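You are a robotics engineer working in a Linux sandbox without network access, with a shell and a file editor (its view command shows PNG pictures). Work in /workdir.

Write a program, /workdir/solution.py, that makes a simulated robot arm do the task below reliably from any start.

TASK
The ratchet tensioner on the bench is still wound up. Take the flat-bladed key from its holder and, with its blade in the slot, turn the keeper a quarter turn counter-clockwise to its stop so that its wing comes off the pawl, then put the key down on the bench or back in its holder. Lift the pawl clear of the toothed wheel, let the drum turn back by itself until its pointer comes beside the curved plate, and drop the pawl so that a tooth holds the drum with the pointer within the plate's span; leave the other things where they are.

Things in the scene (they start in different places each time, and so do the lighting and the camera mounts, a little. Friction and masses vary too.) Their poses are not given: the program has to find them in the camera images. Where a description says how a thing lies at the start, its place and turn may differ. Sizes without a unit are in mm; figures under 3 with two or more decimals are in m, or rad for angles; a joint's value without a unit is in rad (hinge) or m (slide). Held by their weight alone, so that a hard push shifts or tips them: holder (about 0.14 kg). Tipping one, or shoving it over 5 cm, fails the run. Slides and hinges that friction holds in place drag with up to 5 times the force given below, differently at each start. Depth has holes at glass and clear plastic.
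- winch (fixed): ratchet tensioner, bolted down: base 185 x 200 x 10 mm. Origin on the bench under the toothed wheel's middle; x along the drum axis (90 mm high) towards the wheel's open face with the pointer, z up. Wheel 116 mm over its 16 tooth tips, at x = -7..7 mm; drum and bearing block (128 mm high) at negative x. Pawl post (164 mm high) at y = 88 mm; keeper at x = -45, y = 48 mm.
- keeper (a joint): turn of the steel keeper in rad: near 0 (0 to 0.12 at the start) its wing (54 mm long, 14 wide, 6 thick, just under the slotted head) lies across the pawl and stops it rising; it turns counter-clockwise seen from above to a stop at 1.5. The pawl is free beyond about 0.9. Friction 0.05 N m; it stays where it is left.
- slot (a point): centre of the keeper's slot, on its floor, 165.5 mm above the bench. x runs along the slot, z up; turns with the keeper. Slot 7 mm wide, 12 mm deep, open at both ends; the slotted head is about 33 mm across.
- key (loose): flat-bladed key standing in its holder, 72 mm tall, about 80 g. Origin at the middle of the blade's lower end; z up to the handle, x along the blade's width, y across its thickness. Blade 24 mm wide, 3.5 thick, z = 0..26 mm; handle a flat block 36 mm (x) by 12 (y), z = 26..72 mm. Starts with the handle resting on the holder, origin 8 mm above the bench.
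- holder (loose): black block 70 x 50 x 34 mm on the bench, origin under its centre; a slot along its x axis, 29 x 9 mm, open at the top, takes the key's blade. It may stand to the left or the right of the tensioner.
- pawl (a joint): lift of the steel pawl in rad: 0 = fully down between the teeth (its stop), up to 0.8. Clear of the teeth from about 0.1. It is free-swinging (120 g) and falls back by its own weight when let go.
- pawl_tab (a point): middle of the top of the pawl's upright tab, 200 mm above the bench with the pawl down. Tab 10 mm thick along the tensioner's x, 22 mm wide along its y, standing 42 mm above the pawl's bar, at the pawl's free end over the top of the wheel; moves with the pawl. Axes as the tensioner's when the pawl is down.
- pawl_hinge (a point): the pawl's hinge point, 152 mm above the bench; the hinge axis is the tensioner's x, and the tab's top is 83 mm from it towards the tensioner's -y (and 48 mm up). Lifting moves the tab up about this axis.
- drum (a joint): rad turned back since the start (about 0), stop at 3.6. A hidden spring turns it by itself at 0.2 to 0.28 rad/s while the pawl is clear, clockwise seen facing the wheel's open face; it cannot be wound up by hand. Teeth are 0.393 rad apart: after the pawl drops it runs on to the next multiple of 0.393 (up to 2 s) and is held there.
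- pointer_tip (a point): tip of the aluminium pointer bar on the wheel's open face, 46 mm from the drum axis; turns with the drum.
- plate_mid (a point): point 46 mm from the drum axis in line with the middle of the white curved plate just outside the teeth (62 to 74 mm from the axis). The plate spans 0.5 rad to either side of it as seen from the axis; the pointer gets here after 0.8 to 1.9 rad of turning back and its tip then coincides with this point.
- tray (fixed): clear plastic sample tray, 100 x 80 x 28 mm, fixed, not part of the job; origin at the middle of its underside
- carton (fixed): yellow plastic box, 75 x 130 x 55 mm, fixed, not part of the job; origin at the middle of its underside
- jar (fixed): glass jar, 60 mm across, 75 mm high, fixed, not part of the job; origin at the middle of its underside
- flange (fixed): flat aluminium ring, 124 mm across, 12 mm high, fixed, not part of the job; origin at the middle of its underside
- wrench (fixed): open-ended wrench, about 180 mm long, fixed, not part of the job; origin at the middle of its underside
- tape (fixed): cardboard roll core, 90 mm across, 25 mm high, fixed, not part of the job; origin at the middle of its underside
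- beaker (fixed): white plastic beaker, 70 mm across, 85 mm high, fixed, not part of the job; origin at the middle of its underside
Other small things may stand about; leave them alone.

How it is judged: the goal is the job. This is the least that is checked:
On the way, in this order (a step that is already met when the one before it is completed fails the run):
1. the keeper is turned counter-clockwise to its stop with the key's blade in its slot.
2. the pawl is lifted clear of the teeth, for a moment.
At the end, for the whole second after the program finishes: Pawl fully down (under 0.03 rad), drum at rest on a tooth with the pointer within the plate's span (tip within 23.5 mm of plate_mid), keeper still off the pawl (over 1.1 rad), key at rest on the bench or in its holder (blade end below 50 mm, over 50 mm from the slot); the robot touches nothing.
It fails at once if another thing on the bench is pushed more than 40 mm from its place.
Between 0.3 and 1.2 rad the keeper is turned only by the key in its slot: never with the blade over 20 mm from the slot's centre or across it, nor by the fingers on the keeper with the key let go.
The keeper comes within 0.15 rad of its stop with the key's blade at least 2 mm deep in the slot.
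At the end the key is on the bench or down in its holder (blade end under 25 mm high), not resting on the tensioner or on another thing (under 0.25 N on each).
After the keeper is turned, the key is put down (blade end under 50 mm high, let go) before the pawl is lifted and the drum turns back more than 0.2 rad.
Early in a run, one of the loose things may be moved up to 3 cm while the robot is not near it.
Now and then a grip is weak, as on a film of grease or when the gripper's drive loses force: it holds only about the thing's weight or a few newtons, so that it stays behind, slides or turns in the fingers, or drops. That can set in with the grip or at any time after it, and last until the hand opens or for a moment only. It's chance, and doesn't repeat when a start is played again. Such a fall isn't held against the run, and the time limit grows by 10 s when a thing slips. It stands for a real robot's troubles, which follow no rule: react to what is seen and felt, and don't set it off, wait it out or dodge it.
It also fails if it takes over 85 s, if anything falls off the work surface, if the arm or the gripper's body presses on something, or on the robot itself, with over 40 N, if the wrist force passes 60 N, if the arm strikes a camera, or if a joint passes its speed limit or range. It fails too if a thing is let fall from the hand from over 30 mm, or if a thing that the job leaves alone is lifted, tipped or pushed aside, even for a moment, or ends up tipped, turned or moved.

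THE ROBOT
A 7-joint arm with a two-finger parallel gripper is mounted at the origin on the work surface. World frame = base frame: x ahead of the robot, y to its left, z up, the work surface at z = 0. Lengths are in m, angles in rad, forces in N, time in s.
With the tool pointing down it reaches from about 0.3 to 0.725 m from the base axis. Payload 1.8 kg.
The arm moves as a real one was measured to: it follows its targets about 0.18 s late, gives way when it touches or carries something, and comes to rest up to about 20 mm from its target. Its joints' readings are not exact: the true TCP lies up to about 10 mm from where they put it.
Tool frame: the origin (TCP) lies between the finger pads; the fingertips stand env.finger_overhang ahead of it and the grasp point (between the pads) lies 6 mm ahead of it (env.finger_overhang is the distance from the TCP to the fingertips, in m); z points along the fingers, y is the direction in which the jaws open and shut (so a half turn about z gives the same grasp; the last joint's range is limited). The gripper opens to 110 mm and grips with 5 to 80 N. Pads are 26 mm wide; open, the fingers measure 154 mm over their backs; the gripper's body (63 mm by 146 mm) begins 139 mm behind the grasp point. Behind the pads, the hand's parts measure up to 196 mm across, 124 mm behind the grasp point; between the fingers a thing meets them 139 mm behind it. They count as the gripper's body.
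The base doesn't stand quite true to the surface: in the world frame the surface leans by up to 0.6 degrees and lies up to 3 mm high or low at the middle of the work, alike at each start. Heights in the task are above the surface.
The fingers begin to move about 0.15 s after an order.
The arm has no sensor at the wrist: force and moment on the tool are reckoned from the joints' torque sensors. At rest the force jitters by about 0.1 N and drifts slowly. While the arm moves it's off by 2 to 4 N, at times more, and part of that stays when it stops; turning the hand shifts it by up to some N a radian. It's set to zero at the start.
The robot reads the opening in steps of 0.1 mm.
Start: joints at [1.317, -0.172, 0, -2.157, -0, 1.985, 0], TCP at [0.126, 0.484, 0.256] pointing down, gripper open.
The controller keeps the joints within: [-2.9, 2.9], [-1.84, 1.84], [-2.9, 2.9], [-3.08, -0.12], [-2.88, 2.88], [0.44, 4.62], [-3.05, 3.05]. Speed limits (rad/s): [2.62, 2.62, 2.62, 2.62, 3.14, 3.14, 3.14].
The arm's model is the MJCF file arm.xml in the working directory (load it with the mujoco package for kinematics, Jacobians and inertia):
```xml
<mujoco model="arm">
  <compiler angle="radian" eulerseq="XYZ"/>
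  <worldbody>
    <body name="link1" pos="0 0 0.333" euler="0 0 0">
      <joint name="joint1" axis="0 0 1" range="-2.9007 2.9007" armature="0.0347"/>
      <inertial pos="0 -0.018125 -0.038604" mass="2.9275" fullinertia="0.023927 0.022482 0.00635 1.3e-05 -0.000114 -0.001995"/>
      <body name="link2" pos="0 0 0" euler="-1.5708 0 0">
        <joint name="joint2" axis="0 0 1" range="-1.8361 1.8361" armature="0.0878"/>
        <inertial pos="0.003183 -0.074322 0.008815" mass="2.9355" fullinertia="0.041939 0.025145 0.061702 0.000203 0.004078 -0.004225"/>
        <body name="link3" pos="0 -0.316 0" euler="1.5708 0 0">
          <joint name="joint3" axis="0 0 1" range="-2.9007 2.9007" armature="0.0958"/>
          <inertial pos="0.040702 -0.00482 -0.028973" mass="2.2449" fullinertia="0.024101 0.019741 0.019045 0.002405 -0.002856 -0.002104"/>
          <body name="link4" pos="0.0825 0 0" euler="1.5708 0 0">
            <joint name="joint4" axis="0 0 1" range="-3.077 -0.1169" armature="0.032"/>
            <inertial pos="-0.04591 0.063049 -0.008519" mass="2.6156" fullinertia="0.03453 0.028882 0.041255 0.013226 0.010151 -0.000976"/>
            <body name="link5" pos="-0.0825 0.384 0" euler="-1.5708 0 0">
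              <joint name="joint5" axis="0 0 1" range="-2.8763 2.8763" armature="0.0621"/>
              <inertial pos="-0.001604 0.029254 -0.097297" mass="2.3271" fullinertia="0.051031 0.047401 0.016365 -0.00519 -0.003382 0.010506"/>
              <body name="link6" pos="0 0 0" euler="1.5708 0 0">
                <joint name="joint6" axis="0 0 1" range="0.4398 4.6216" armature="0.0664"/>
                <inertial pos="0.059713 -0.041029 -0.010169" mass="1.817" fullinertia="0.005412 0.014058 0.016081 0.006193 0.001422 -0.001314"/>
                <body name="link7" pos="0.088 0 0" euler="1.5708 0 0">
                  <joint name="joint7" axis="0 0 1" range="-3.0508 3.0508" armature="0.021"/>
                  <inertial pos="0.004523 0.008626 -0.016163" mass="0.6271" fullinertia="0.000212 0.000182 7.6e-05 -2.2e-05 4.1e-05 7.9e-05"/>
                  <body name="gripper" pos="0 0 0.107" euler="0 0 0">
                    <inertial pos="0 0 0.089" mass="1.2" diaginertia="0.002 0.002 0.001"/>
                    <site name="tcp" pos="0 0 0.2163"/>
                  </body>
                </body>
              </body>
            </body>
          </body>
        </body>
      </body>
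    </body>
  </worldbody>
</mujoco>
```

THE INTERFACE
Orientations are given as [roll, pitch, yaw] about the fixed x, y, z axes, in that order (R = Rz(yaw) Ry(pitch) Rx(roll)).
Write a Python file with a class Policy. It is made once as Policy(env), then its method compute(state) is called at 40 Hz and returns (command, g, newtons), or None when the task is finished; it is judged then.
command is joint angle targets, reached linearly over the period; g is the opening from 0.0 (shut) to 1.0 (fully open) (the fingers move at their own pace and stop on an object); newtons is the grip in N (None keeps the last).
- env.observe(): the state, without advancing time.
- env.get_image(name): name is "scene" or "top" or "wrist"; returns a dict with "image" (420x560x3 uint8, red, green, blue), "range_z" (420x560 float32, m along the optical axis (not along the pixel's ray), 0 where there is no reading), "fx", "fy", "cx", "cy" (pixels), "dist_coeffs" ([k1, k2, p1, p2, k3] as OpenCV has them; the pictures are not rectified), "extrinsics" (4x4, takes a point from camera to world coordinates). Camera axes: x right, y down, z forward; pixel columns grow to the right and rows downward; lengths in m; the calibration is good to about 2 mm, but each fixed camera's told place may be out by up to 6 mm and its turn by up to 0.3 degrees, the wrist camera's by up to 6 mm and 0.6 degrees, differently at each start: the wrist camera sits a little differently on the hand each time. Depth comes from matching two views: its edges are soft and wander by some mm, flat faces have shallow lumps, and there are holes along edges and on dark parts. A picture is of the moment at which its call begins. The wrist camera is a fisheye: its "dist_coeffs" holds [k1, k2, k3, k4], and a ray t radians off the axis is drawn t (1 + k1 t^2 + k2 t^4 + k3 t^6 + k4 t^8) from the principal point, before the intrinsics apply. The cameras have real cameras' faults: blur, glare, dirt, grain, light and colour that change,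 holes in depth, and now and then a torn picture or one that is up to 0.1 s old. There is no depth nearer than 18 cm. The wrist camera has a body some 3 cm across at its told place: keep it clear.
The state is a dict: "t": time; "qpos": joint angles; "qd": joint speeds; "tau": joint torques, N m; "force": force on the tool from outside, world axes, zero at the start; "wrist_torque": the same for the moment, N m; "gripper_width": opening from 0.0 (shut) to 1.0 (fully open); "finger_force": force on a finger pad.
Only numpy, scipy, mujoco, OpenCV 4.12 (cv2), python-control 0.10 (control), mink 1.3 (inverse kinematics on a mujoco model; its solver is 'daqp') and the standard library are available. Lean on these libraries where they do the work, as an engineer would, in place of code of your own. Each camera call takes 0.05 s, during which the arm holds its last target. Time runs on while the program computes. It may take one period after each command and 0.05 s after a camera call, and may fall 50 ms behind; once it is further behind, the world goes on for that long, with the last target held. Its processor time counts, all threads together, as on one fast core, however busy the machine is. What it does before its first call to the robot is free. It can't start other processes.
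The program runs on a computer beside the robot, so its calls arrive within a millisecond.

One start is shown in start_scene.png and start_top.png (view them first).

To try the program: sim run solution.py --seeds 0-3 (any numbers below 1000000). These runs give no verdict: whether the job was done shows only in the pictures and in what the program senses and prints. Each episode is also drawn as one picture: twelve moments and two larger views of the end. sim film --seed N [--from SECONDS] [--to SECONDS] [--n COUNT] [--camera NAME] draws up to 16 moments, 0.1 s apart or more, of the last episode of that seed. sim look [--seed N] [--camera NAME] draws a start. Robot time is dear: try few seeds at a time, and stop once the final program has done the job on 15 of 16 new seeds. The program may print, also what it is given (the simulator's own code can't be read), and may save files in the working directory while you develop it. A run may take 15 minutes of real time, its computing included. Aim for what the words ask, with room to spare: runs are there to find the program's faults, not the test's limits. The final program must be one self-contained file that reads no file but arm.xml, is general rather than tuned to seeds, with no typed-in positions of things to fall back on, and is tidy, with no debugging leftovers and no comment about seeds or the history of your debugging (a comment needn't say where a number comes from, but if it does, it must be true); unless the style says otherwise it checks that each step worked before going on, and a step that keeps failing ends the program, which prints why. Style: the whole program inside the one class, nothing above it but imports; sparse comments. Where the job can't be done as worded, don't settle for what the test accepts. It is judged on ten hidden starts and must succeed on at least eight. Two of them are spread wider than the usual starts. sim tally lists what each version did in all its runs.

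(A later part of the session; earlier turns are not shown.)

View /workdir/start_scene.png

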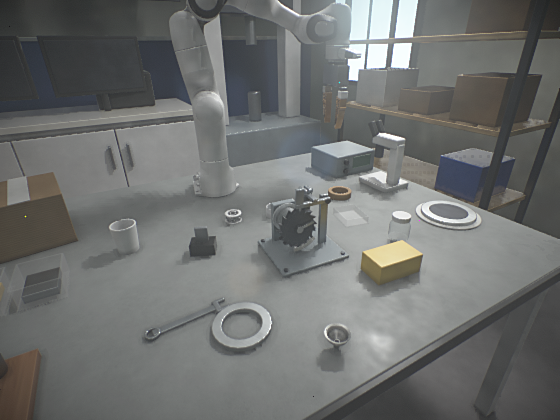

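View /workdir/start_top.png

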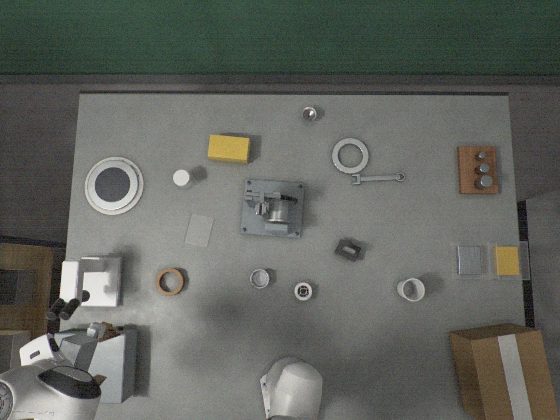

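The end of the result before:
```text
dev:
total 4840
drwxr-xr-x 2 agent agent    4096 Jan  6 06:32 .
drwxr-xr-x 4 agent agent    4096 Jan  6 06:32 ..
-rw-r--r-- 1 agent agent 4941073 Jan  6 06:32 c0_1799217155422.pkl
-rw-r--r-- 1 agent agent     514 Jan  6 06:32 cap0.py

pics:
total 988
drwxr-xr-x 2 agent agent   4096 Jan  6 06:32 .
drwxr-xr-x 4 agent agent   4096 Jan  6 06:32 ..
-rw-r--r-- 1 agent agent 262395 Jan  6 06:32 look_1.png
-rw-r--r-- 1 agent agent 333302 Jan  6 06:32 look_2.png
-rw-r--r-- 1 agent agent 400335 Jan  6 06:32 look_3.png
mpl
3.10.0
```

```bash
cd /workdir; for s in 3 4 5 6 7 8 9 10 11 12 13 14; do sim look --seed $s --camera top; done >/dev/null; ls pics
cat > dev/m.py <<'E'
import cv2,numpy as np
ims=[cv2.resize(cv2.imread(f'pics/look_{i}.png')[90:340,130:430],None,fx=1.5,fy=1.5) for i in range(4,16)]
cv2.imwrite('dev/o.png',np.vstack([np.hstack(ims[i:i+4]) for i in (0,4,8)]))
E
python dev/m.py
cat > dev/v.py <<'E'
import pickle,glob,cv2,numpy as np
import matplotlib; matplotlib.use('Agg'); import matplotlib.pyplot as plt
d=pickle.load(open(glob.glob('dev/c0_*')[0],'rb'))
f,a=plt.subplots(2,3,figsize=(20,11))
for i,n in enumerate(('scene','top')):
    c=d[n];z=c['range_z'];v,u=np.mgrid[:420,:560]
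    P=np.stack([(u-c['cx'])/c['fx']*z,(v-c['cy'])/c['fy']*z,z],-1)@c['extrinsics'][:3,:3].T+c['extrinsics'][:3,3]
    h=np.where(z>0,P[...,2],np.nan)
    sl=(slice(150,330),slice(160,400)) if i==0 else (slice(140,300),slice(190,400))
    a[i,0].imshow(c['image'][sl]);a[i,1].imshow(h[sl],vmin=-.01,vmax=.2,cmap='turbo');a[i,2].imshow(h,vmin=-.015,vmax=.015,cmap='turbo')
plt.tight_layout();plt.savefig('dev/o2.png',dpi=90)
E
python dev/v.py
```

View /workdir/dev/o.png

View /workdir/dev/o2.png

```text
look_1.png
look_10.png
look_11.png
look_12.png
look_13.png
look_14.png
look_15.png
look_2.png
look_3.png
look_4.png
look_5.png
look_6.png
look_7.png
look_8.png
look_9.png
```

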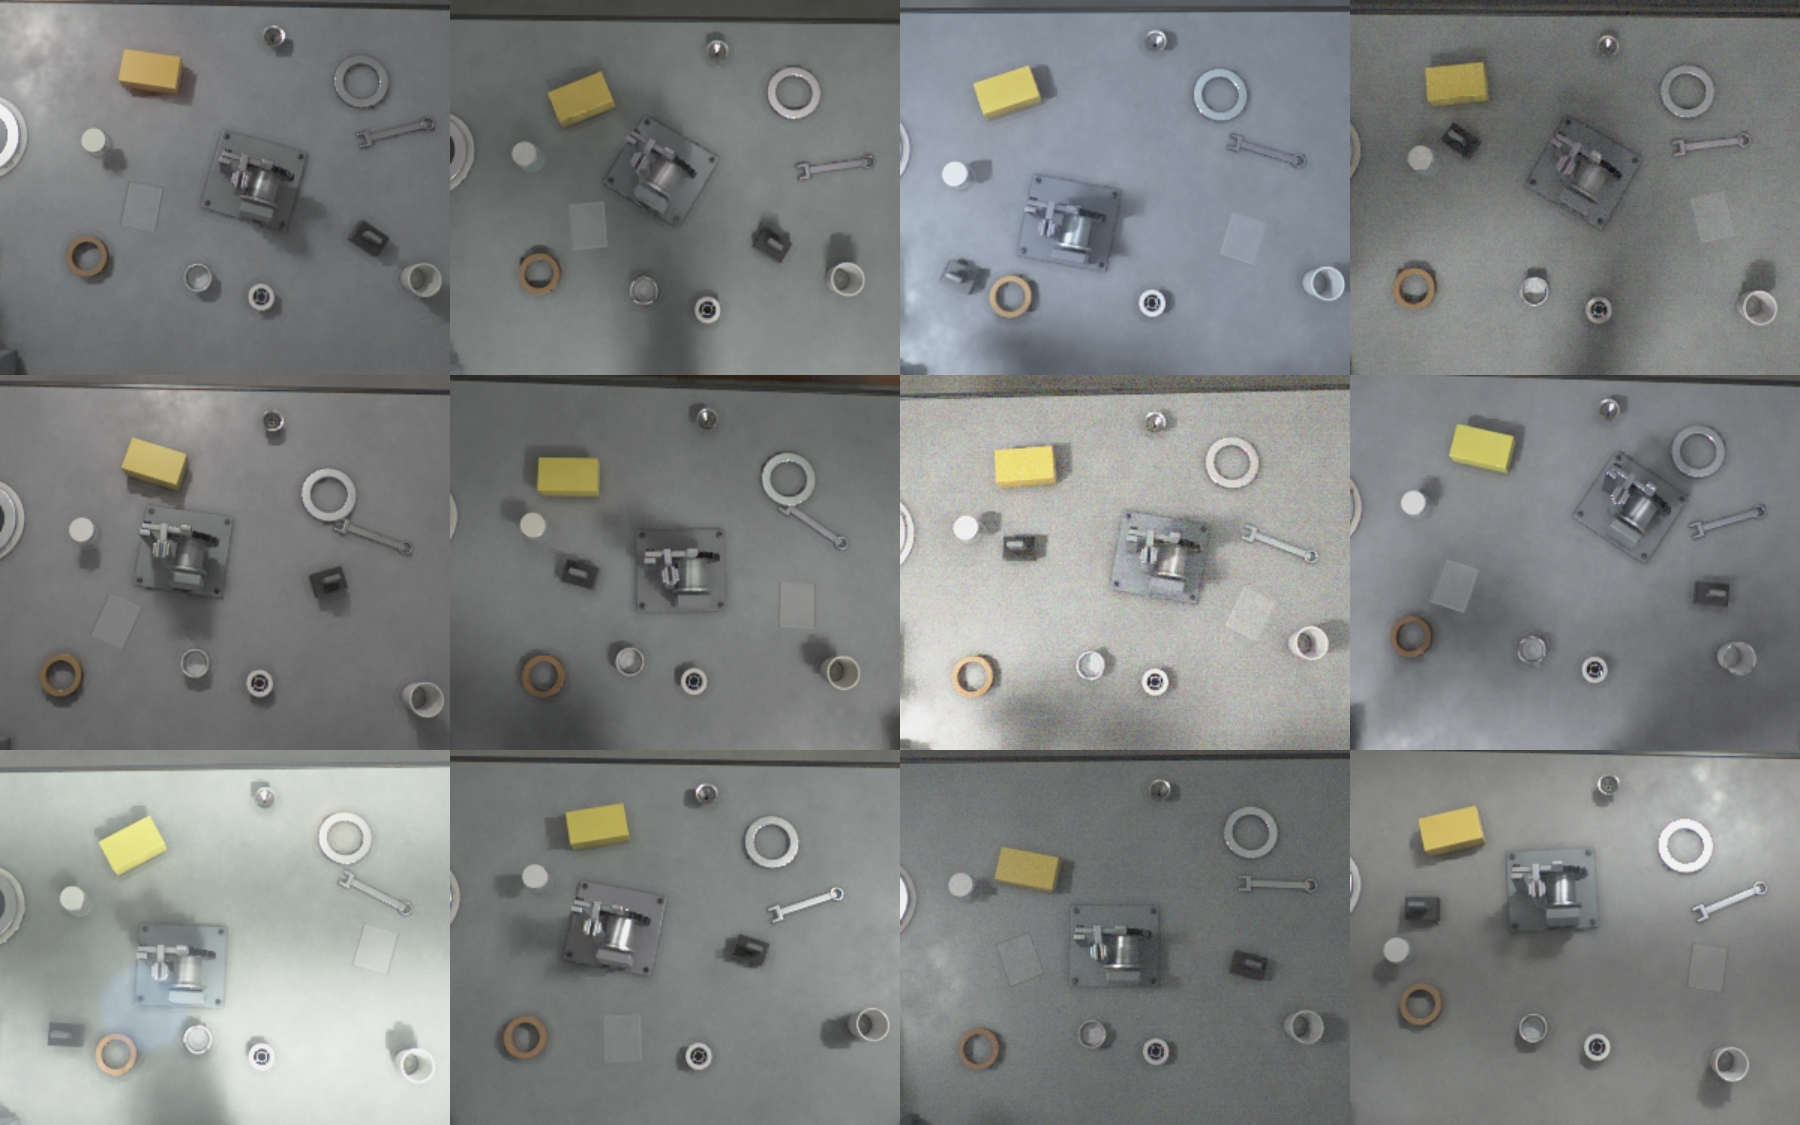

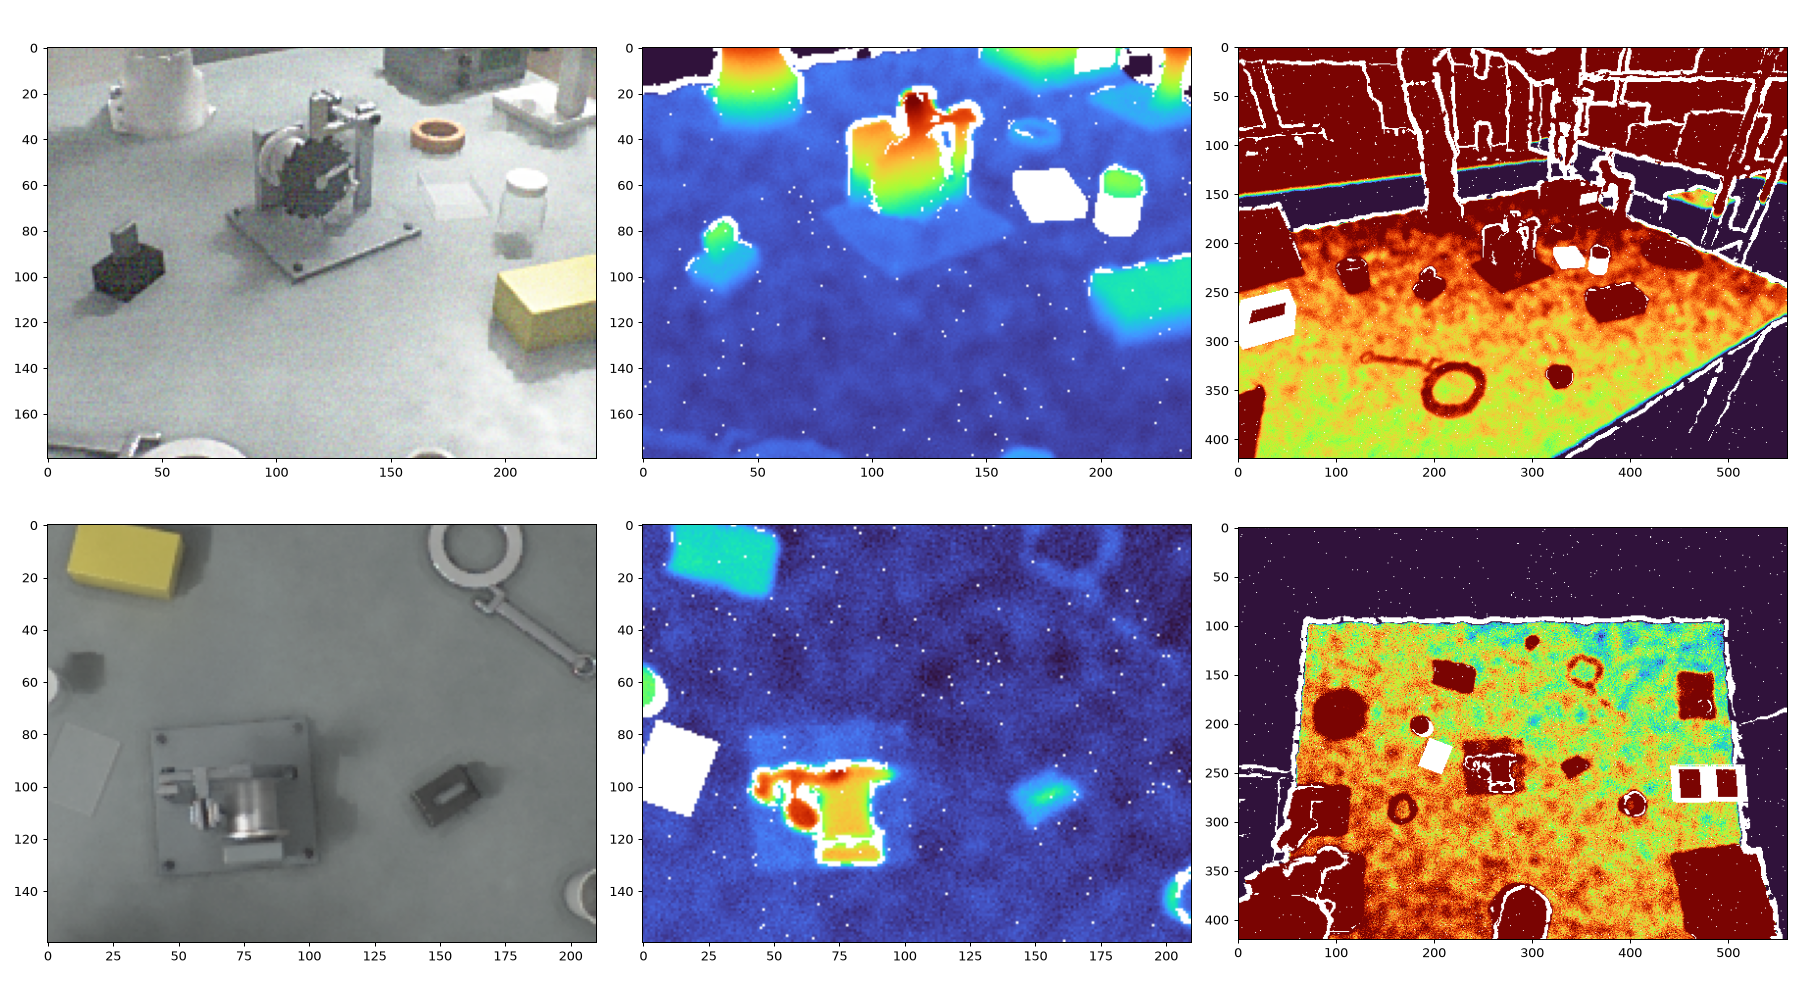

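```bash
cd /workdir; cat > dev/cap1.py <<'E'
import numpy as np, pickle, time, mujoco, mink, cv2
from scipy.spatial.transform import Rotation as Ro
class Policy:
    def __init__(s, env):
        s.env=env
        s.m=mujoco.MjModel.from_xml_path('arm.xml'); s.d=mujoco.MjData(s.m)
        s.cfg=mink.Configuration(s.m)
        s.task=mink.FrameTask('tcp','site',1.0,0.5)
        s.post=mink.PostureTask(s.m,cost=[0,0,0.02,0,0,0,0]); s.post.set_target(np.zeros(7))
        s.gen=s.main(); s.log=[]; s.pics=[]; s.g=1.; s.off=np.zeros(7)
    def fk(s,q):
        s.d.qpos[:]=q; mujoco.mj_kinematics(s.m,s.d); T=np.eye(4); T[:3,3]=s.d.site_xpos[0]; T[:3,:3]=s.d.site_xmat[0].reshape(3,3); return T
    def ik(s,T,q,n=30):
        s.cfg.update(q); s.task.set_target(mink.SE3.from_matrix(T))
        for i in range(n):
            s.cfg.integrate_inplace(mink.solve_ik(s.cfg,[s.task,s.post],1.,'daqp',1e-4),1.)
        return s.cfg.q.copy()
    def pose(s,p,yaw,pitch=0,roll=0):
        T=np.eye(4);T[:3,3]=p;T[:3,:3]=(Ro.from_euler('z',yaw)*Ro.from_euler('y',pitch)*Ro.from_euler('x',np.pi+roll)).as_matrix();return T
    def compute(s,st):
        s.st=st
        try: next(s.gen)
        except StopIteration:
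            pickle.dump((s.log,s.pics),open('/workdir/dev/c1_%d.pkl'%int(time.time()*1000),'wb')); return None
        s.log.append(dict(st,cmd=s.q+s.off,ref=s.q.copy(),g=s.g))
        return s.q+s.off,s.g,20
    def go(s,T,dur,wait=.8,ki=0):
        q0=s.q.copy();q1=s.ik(T,q0);n=int(dur*40)
        for i in range(1,n+1):
            u=i/n; s.q=q0+(q1-q0)*u**3*(10-15*u+6*u*u); yield
        for i in range(int(wait*40)):
            if i>10: s.off+=ki*.025*(s.q-s.st['qpos'])
            yield
    def snap(s,*names):
        for n in names:
            c=s.env.get_image(n); c['name']=n; c['st']=s.env.observe(); c['T']=s.fk(c['st']['qpos']); s.pics.append(c)
    def main(s):
        s.q=s.st['qpos'].copy()
        s.snap('top','scene','top','scene','wrist')
        c=s.pics[0];z=c['range_z'];v,u=np.mgrid[:420,:560]
        P=np.stack([(u-c['cx'])/c['fx']*z,(v-c['cy'])/c['fy']*z,z],-1)@c['extrinsics'][:3,:3].T+c['extrinsics'][:3,3]
        m=(z>0)&(P[...,2]>.11)&(P[...,0]>.35)&(P[...,0]<.75)&(abs(P[...,1])<.25)
        w=np.median(P[m],0); print(w)
        m=(z>0)&(P[...,2]>.05)&(P[...,0]>.35)&(P[...,0]<.7)&(P[...,1]<w[1]-.14)&(P[...,1]>-.3)&(c['image'].mean(-1)<90)
        k=np.median(P[m],0); print(k)
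        x,y=w[:2]
        yield from s.go(s.pose([.3,.3,.33],.6),1.2,0)
        yield from s.go(s.pose([x,y,.30],0),1.5,1.5); s.snap('wrist')
        yield from s.go(s.pose([x-.03,y+.02,.235],0),1,2,3); s.snap('wrist','wrist')
        s.g=.11
        yield from s.go(s.pose([x-.03,y+.02,.235],0),.1,1.2,3); s.snap('wrist','scene')
        s.g=1
        yield from s.go(s.pose([x,y,.24],1.57),1.5,1.5,3); s.snap('wrist')
        yield from s.go(s.pose([x,y,.24],-1.57),2.5,1.5,3); s.snap('wrist')
        yield from s.go(s.pose([x+.06,y,.25],0,.4),2,1,3); s.snap('wrist')
        yield from s.go(s.pose([x+.13,y,.16],0,.5),1.5,1,3); s.snap('wrist')
        yield from s.go(s.pose([x+.06,y,.27],0,.2),1.2,0)
        yield from s.go(s.pose([x,y-.09,.25],0,0,.6),1.5,1,3); s.snap('wrist')
        yield from s.go(s.pose([x,y+.1,.25],0,0,-.6),2,1,3); s.snap('wrist')
        yield from s.go(s.pose([k[0],k[1],.27],0),1.5,0)
        yield from s.go(s.pose([k[0],k[1],.125],-1.2),1.5,1.5,3); s.snap('wrist','scene')
        yield from s.go(s.pose([k[0],k[1],.125],0),1.5,1.5,3); s.snap('wrist')
E
sim run dev/cap1.py --seeds 0
```

```text
seed 0: ran (37.45 s)
  peaks (forces smoothed over 0.04 s; joint_speed as a share of its limit): {'wrist_N': 2.7, 'joint_speed': 0.69}
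  printed:
    [0.43133014 0.06144821 0.12663622]
    [ 0.43849184 -0.18985376  0.05273281]
seed 0 drawn, picture: /workdir/pics/film_2_0.png
1 run
```

```bash
cd /workdir; cat > dev/v.py <<'E'
import pickle,glob,cv2,numpy as np
import matplotlib; matplotlib.use('Agg'); import matplotlib.pyplot as plt
log,pics=pickle.load(open(glob.glob('dev/c1_*')[0],'rb'))
W=[p for p in pics if p['name']=='wrist']
for p in W: print(np.round((np.linalg.inv(p['T'])@p['extrinsics'])[:3].ravel(),4))
ims=[p['image'][...,::-1] for p in W[1:]]
ims+= [ims[0]*0]*(12-len(ims))
cv2.imwrite('dev/o.png',np.vstack([np.hstack(ims[i:i+3]) for i in (0,3,6,9)]))
t=np.array([l['t'] for l in log]);g=lambda k:np.array([l[k] for l in log])
f,a=plt.subplots(9,1,figsize=(18,18))
for j in range(7):
    a[j].plot(t,(g('cmd')-g('qpos'))[:,j],t,(g('ref')-g('qpos'))[:,j]);a[j].set_ylim(-.04,.04);a[j].grid()
a[7].plot(t,g('force'));a[8].plot(t,g('wrist_torque'))
plt.tight_layout();plt.savefig('dev/o2.png',dpi=90)
E
python dev/v.py
```

View /workdir/dev/o.png

View /workdir/dev/o2.png

```text
[-1.000e-03 -9.803e-01 -1.974e-01  6.470e-02  1.000e+00 -1.000e-03
  2.000e-04  1.420e-02 -4.000e-04 -1.974e-01  9.803e-01 -1.966e-01]
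[-1.000e-03 -9.803e-01 -1.974e-01  6.470e-02  1.000e+00 -1.000e-03
  2.000e-04  1.420e-02 -4.000e-04 -1.974e-01  9.803e-01 -1.966e-01]
[-1.000e-03 -9.803e-01 -1.974e-01  6.470e-02  1.000e+00 -1.000e-03
  2.000e-04  1.420e-02 -4.000e-04 -1.974e-01  9.803e-01 -1.966e-01]
[-1.000e-03 -9.803e-01 -1.974e-01  6.470e-02  1.000e+00 -1.100e-03
  2.000e-04  1.420e-02 -4.000e-04 -1.974e-01  9.803e-01 -1.966e-01]
[-1.000e-03 -9.803e-01 -1.973e-01  6.470e-02  1.000e+00 -1.000e-03
  2.000e-04  1.420e-02 -4.000e-04 -1.973e-01  9.803e-01 -1.967e-01]
[-0.001  -0.9803 -0.1973  0.0647  1.     -0.0013  0.0011  0.0143 -0.0013
 -0.1973  0.9803 -0.1966]
[-1.000e-03 -9.803e-01 -1.974e-01  6.480e-02  1.000e+00 -1.100e-03
  2.000e-04  1.420e-02 -4.000e-04 -1.974e-01  9.803e-01 -1.966e-01]
[-1.600e-03 -9.804e-01 -1.972e-01  6.450e-02  1.000e+00 -1.700e-03
  3.000e-04  1.430e-02 -7.000e-04 -1.972e-01  9.804e-01 -1.967e-01]
[-1.000e-03 -9.803e-01 -1.974e-01  6.470e-02  1.000e+00 -1.100e-03
  2.000e-04  1.420e-02 -4.000e-04 -1.974e-01  9.803e-01 -1.966e-01]
[-1.200e-03 -9.802e-01 -1.982e-01  6.530e-02  1.000e+00 -1.200e-03
 -4.000e-04  1.450e-02  2.000e-04 -1.982e-01  9.802e-01 -1.965e-01]
[-5.000e-04 -9.804e-01 -1.970e-01  6.440e-02  1.000e+00 -4.000e-04
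 -1.000e-03  1.490e-02  9.000e-04 -1.970e-01  9.804e-01 -1.965e-01]
[-1.000e-03 -9.803e-01 -1.974e-01  6.480e-02  1.000e+00 -1.100e-03
  2.000e-04  1.420e-02 -4.000e-04 -1.974e-01  9.803e-01 -1.966e-01]
[-6.000e-04 -9.804e-01 -1.971e-01  6.480e-02  1.000e+00 -7.000e-04
  4.000e-04  1.400e-02 -6.000e-04 -1.971e-01  9.804e-01 -1.968e-01]
```

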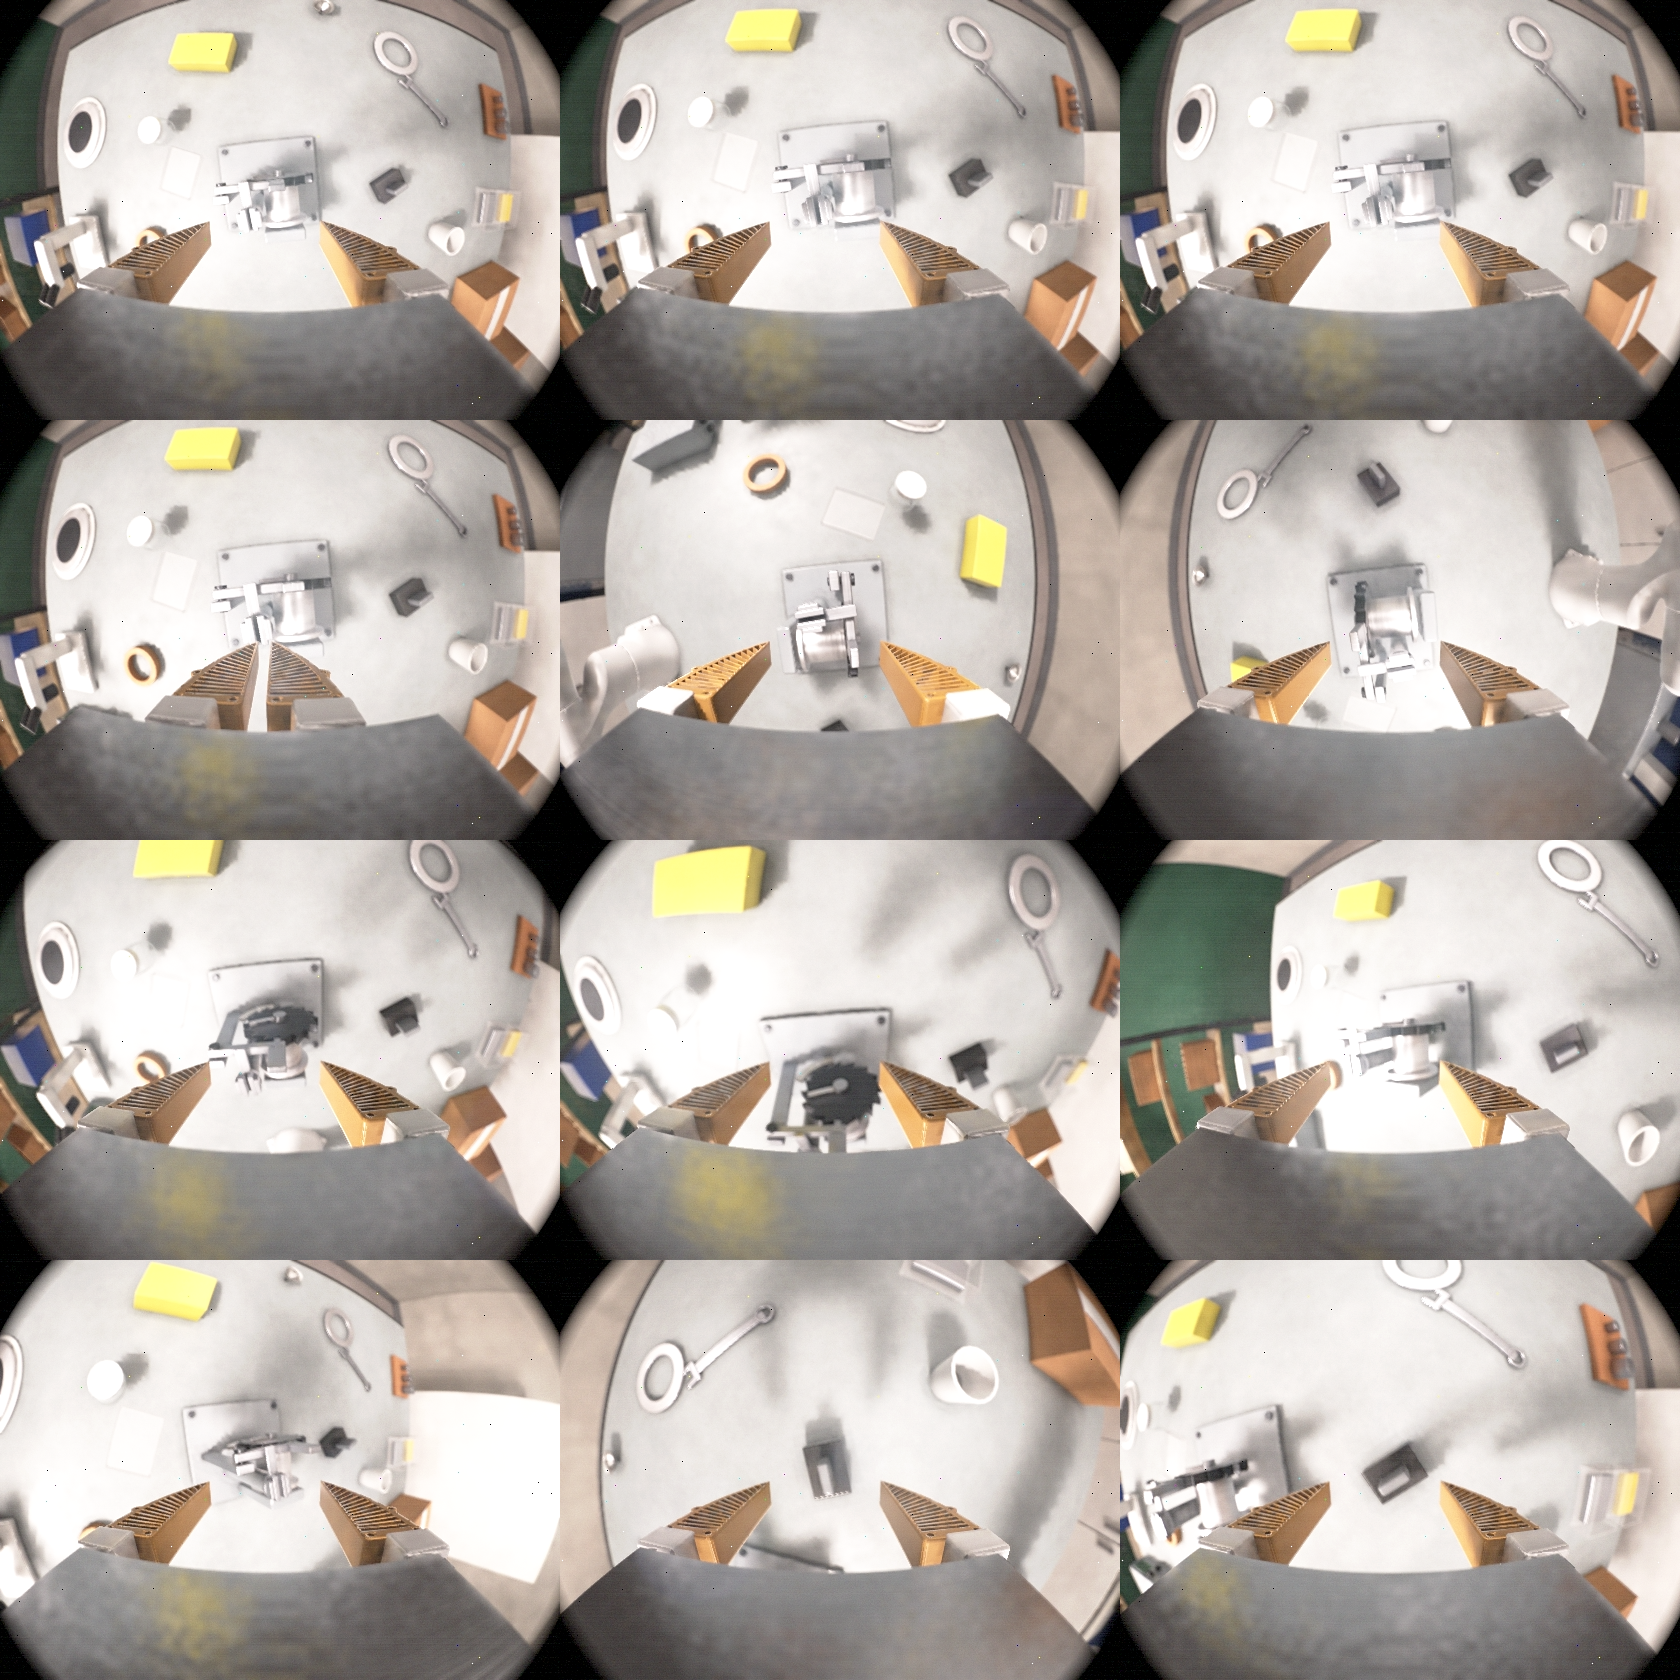

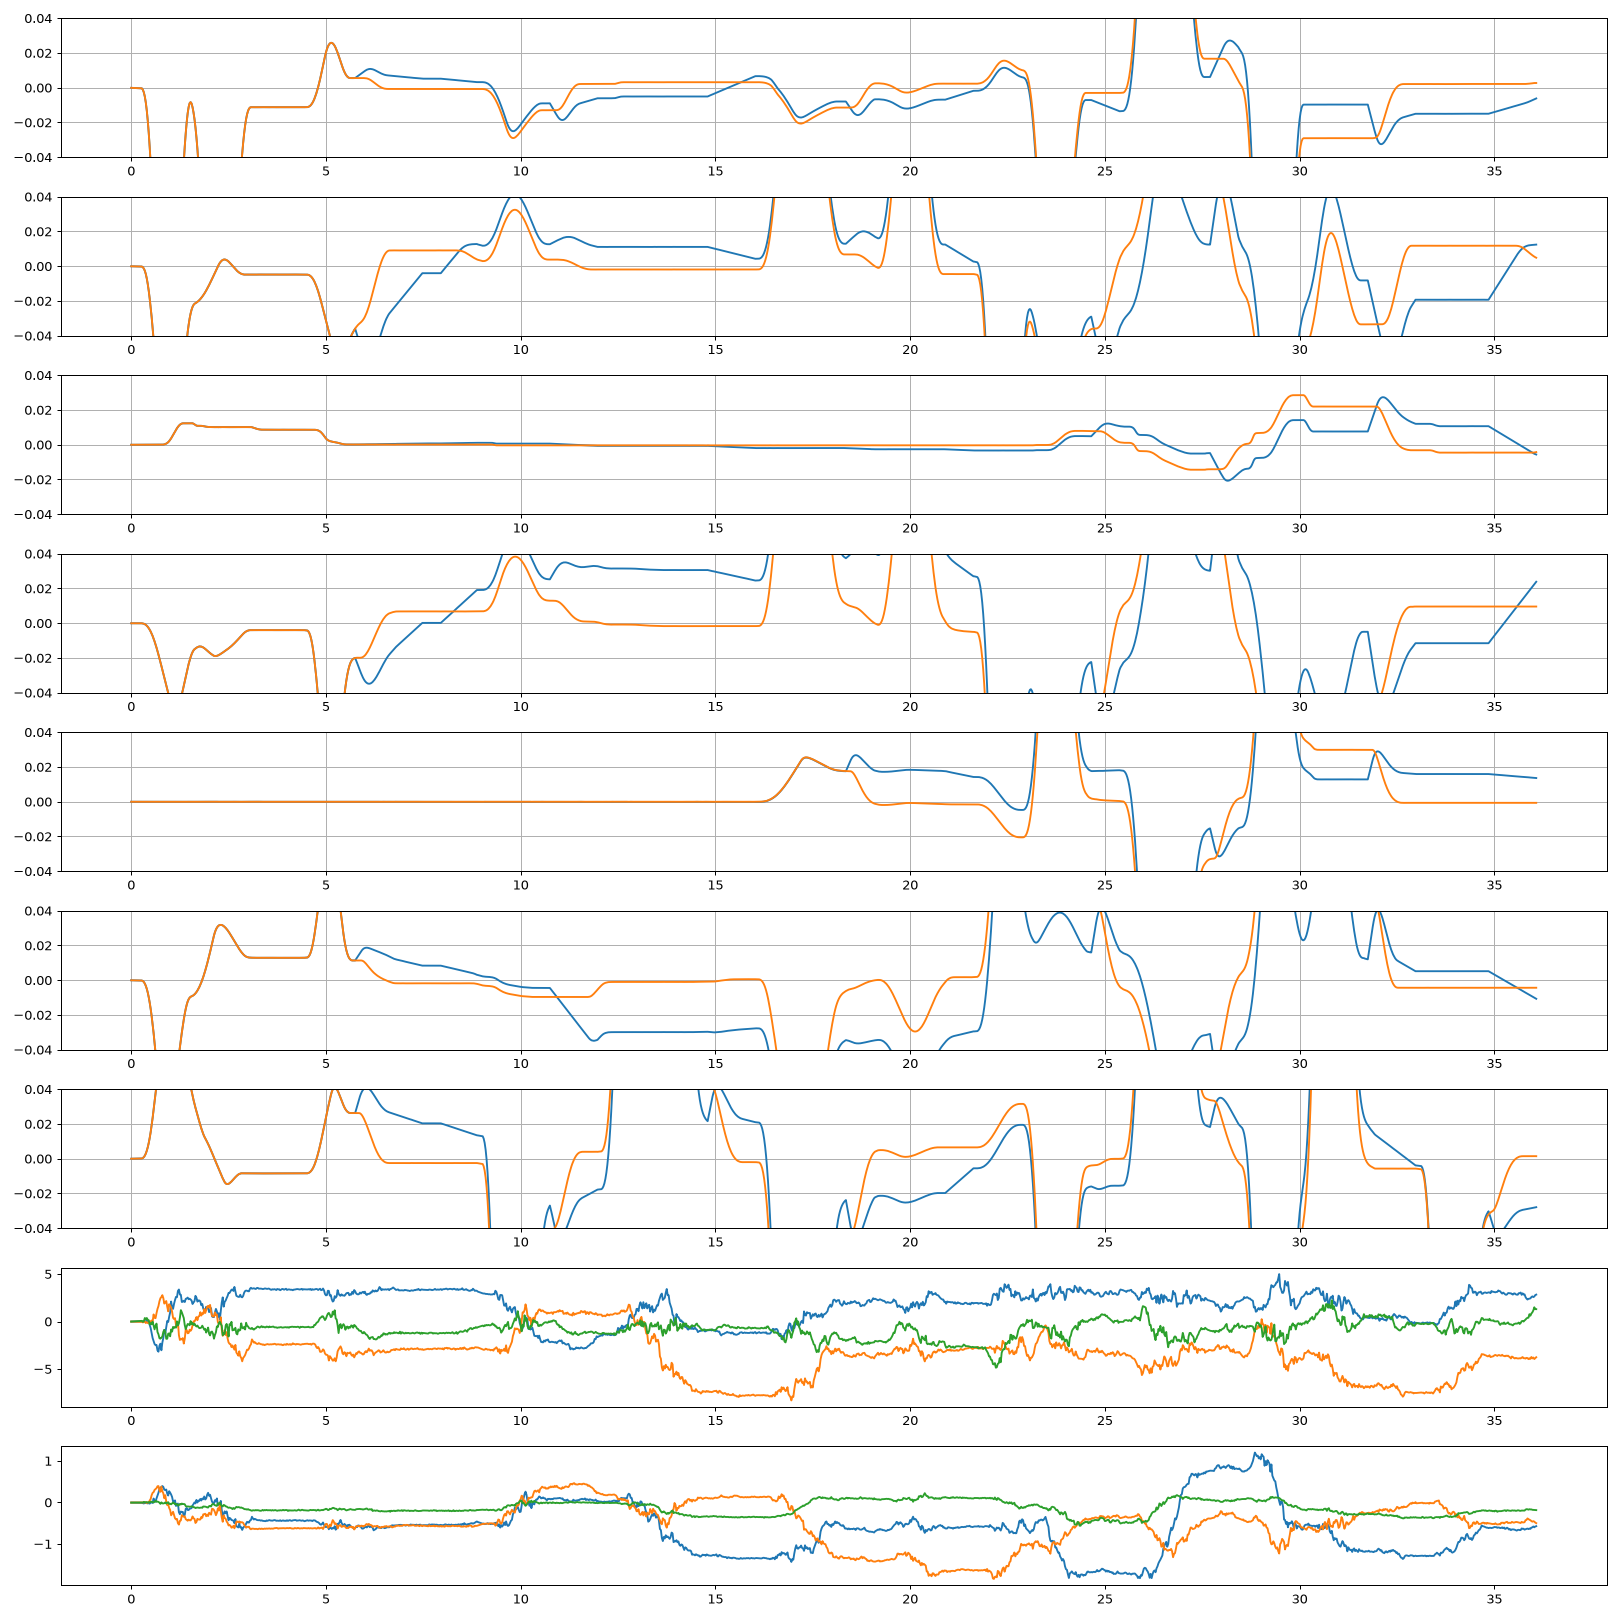

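```bash
cd /workdir; cat > dev/lib.py <<'E'
import pickle,glob,cv2,numpy as np
import matplotlib; matplotlib.use('Agg'); import matplotlib.pyplot as plt
def rays(c):
    v,u=np.mgrid[:420,:560]; uv=np.stack([u,v],-1).reshape(-1,1,2).astype(float)
    K=np.array([[c['fx'],0,c['cx']],[0,c['fy'],c['cy']],[0,0,1]])
    f=cv2.fisheye.undistortPoints if len(c['dist_coeffs'])==4 else cv2.undistortPoints
    n=f(uv,K,c['dist_coeffs']).reshape(420,560,2)
    return np.dstack([n,np.ones((420,560))])
def cloud(c,E=None):
    E=c['extrinsics'] if E is None else E
    P=(rays(c)*c['range_z'][...,None])@E[:3,:3].T+E[:3,3]
    P[c['range_z']<=0]=np.nan
    return P
def proj(c,P,E=None):
    E=c['extrinsics'] if E is None else E
    X=(np.asarray(P,float).reshape(-1,3)-E[:3,3])@E[:3,:3]
    K=np.array([[c['fx'],0,c['cx']],[0,c['fy'],c['cy']],[0,0,1]])
    if len(c['dist_coeffs'])==4: return cv2.fisheye.projectPoints(X[:,None],np.zeros(3),np.zeros(3),K,c['dist_coeffs'])[0][:,0]
    return cv2.projectPoints(X,np.zeros(3),np.zeros(3),K,c['dist_coeffs'])[0][:,0]
E
cat > dev/v.py <<'E'
from lib import *
log,pics=pickle.load(open(glob.glob('dev/c1_*')[0],'rb'))
W=[p for p in pics if p['name']=='wrist']
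f,a=plt.subplots(4,4,figsize=(20,19));a=a.ravel()
for i,k in enumerate((2,3,4,5,6,7,8,11)):
    c=W[k];P=cloud(c);sl=(slice(135,295),slice(195,355))
    a[2*i].imshow(c['image'][sl],interpolation='lanczos');a[2*i+1].imshow(P[...,2][sl],cmap='turbo',vmin=0 if k==11 else .08,vmax=.1 if k==11 else .215)
plt.tight_layout();plt.savefig('dev/o.png',dpi=95)
E
python dev/v.py
```

View /workdir/dev/o.png

View /workdir/pics/film_2_0.png

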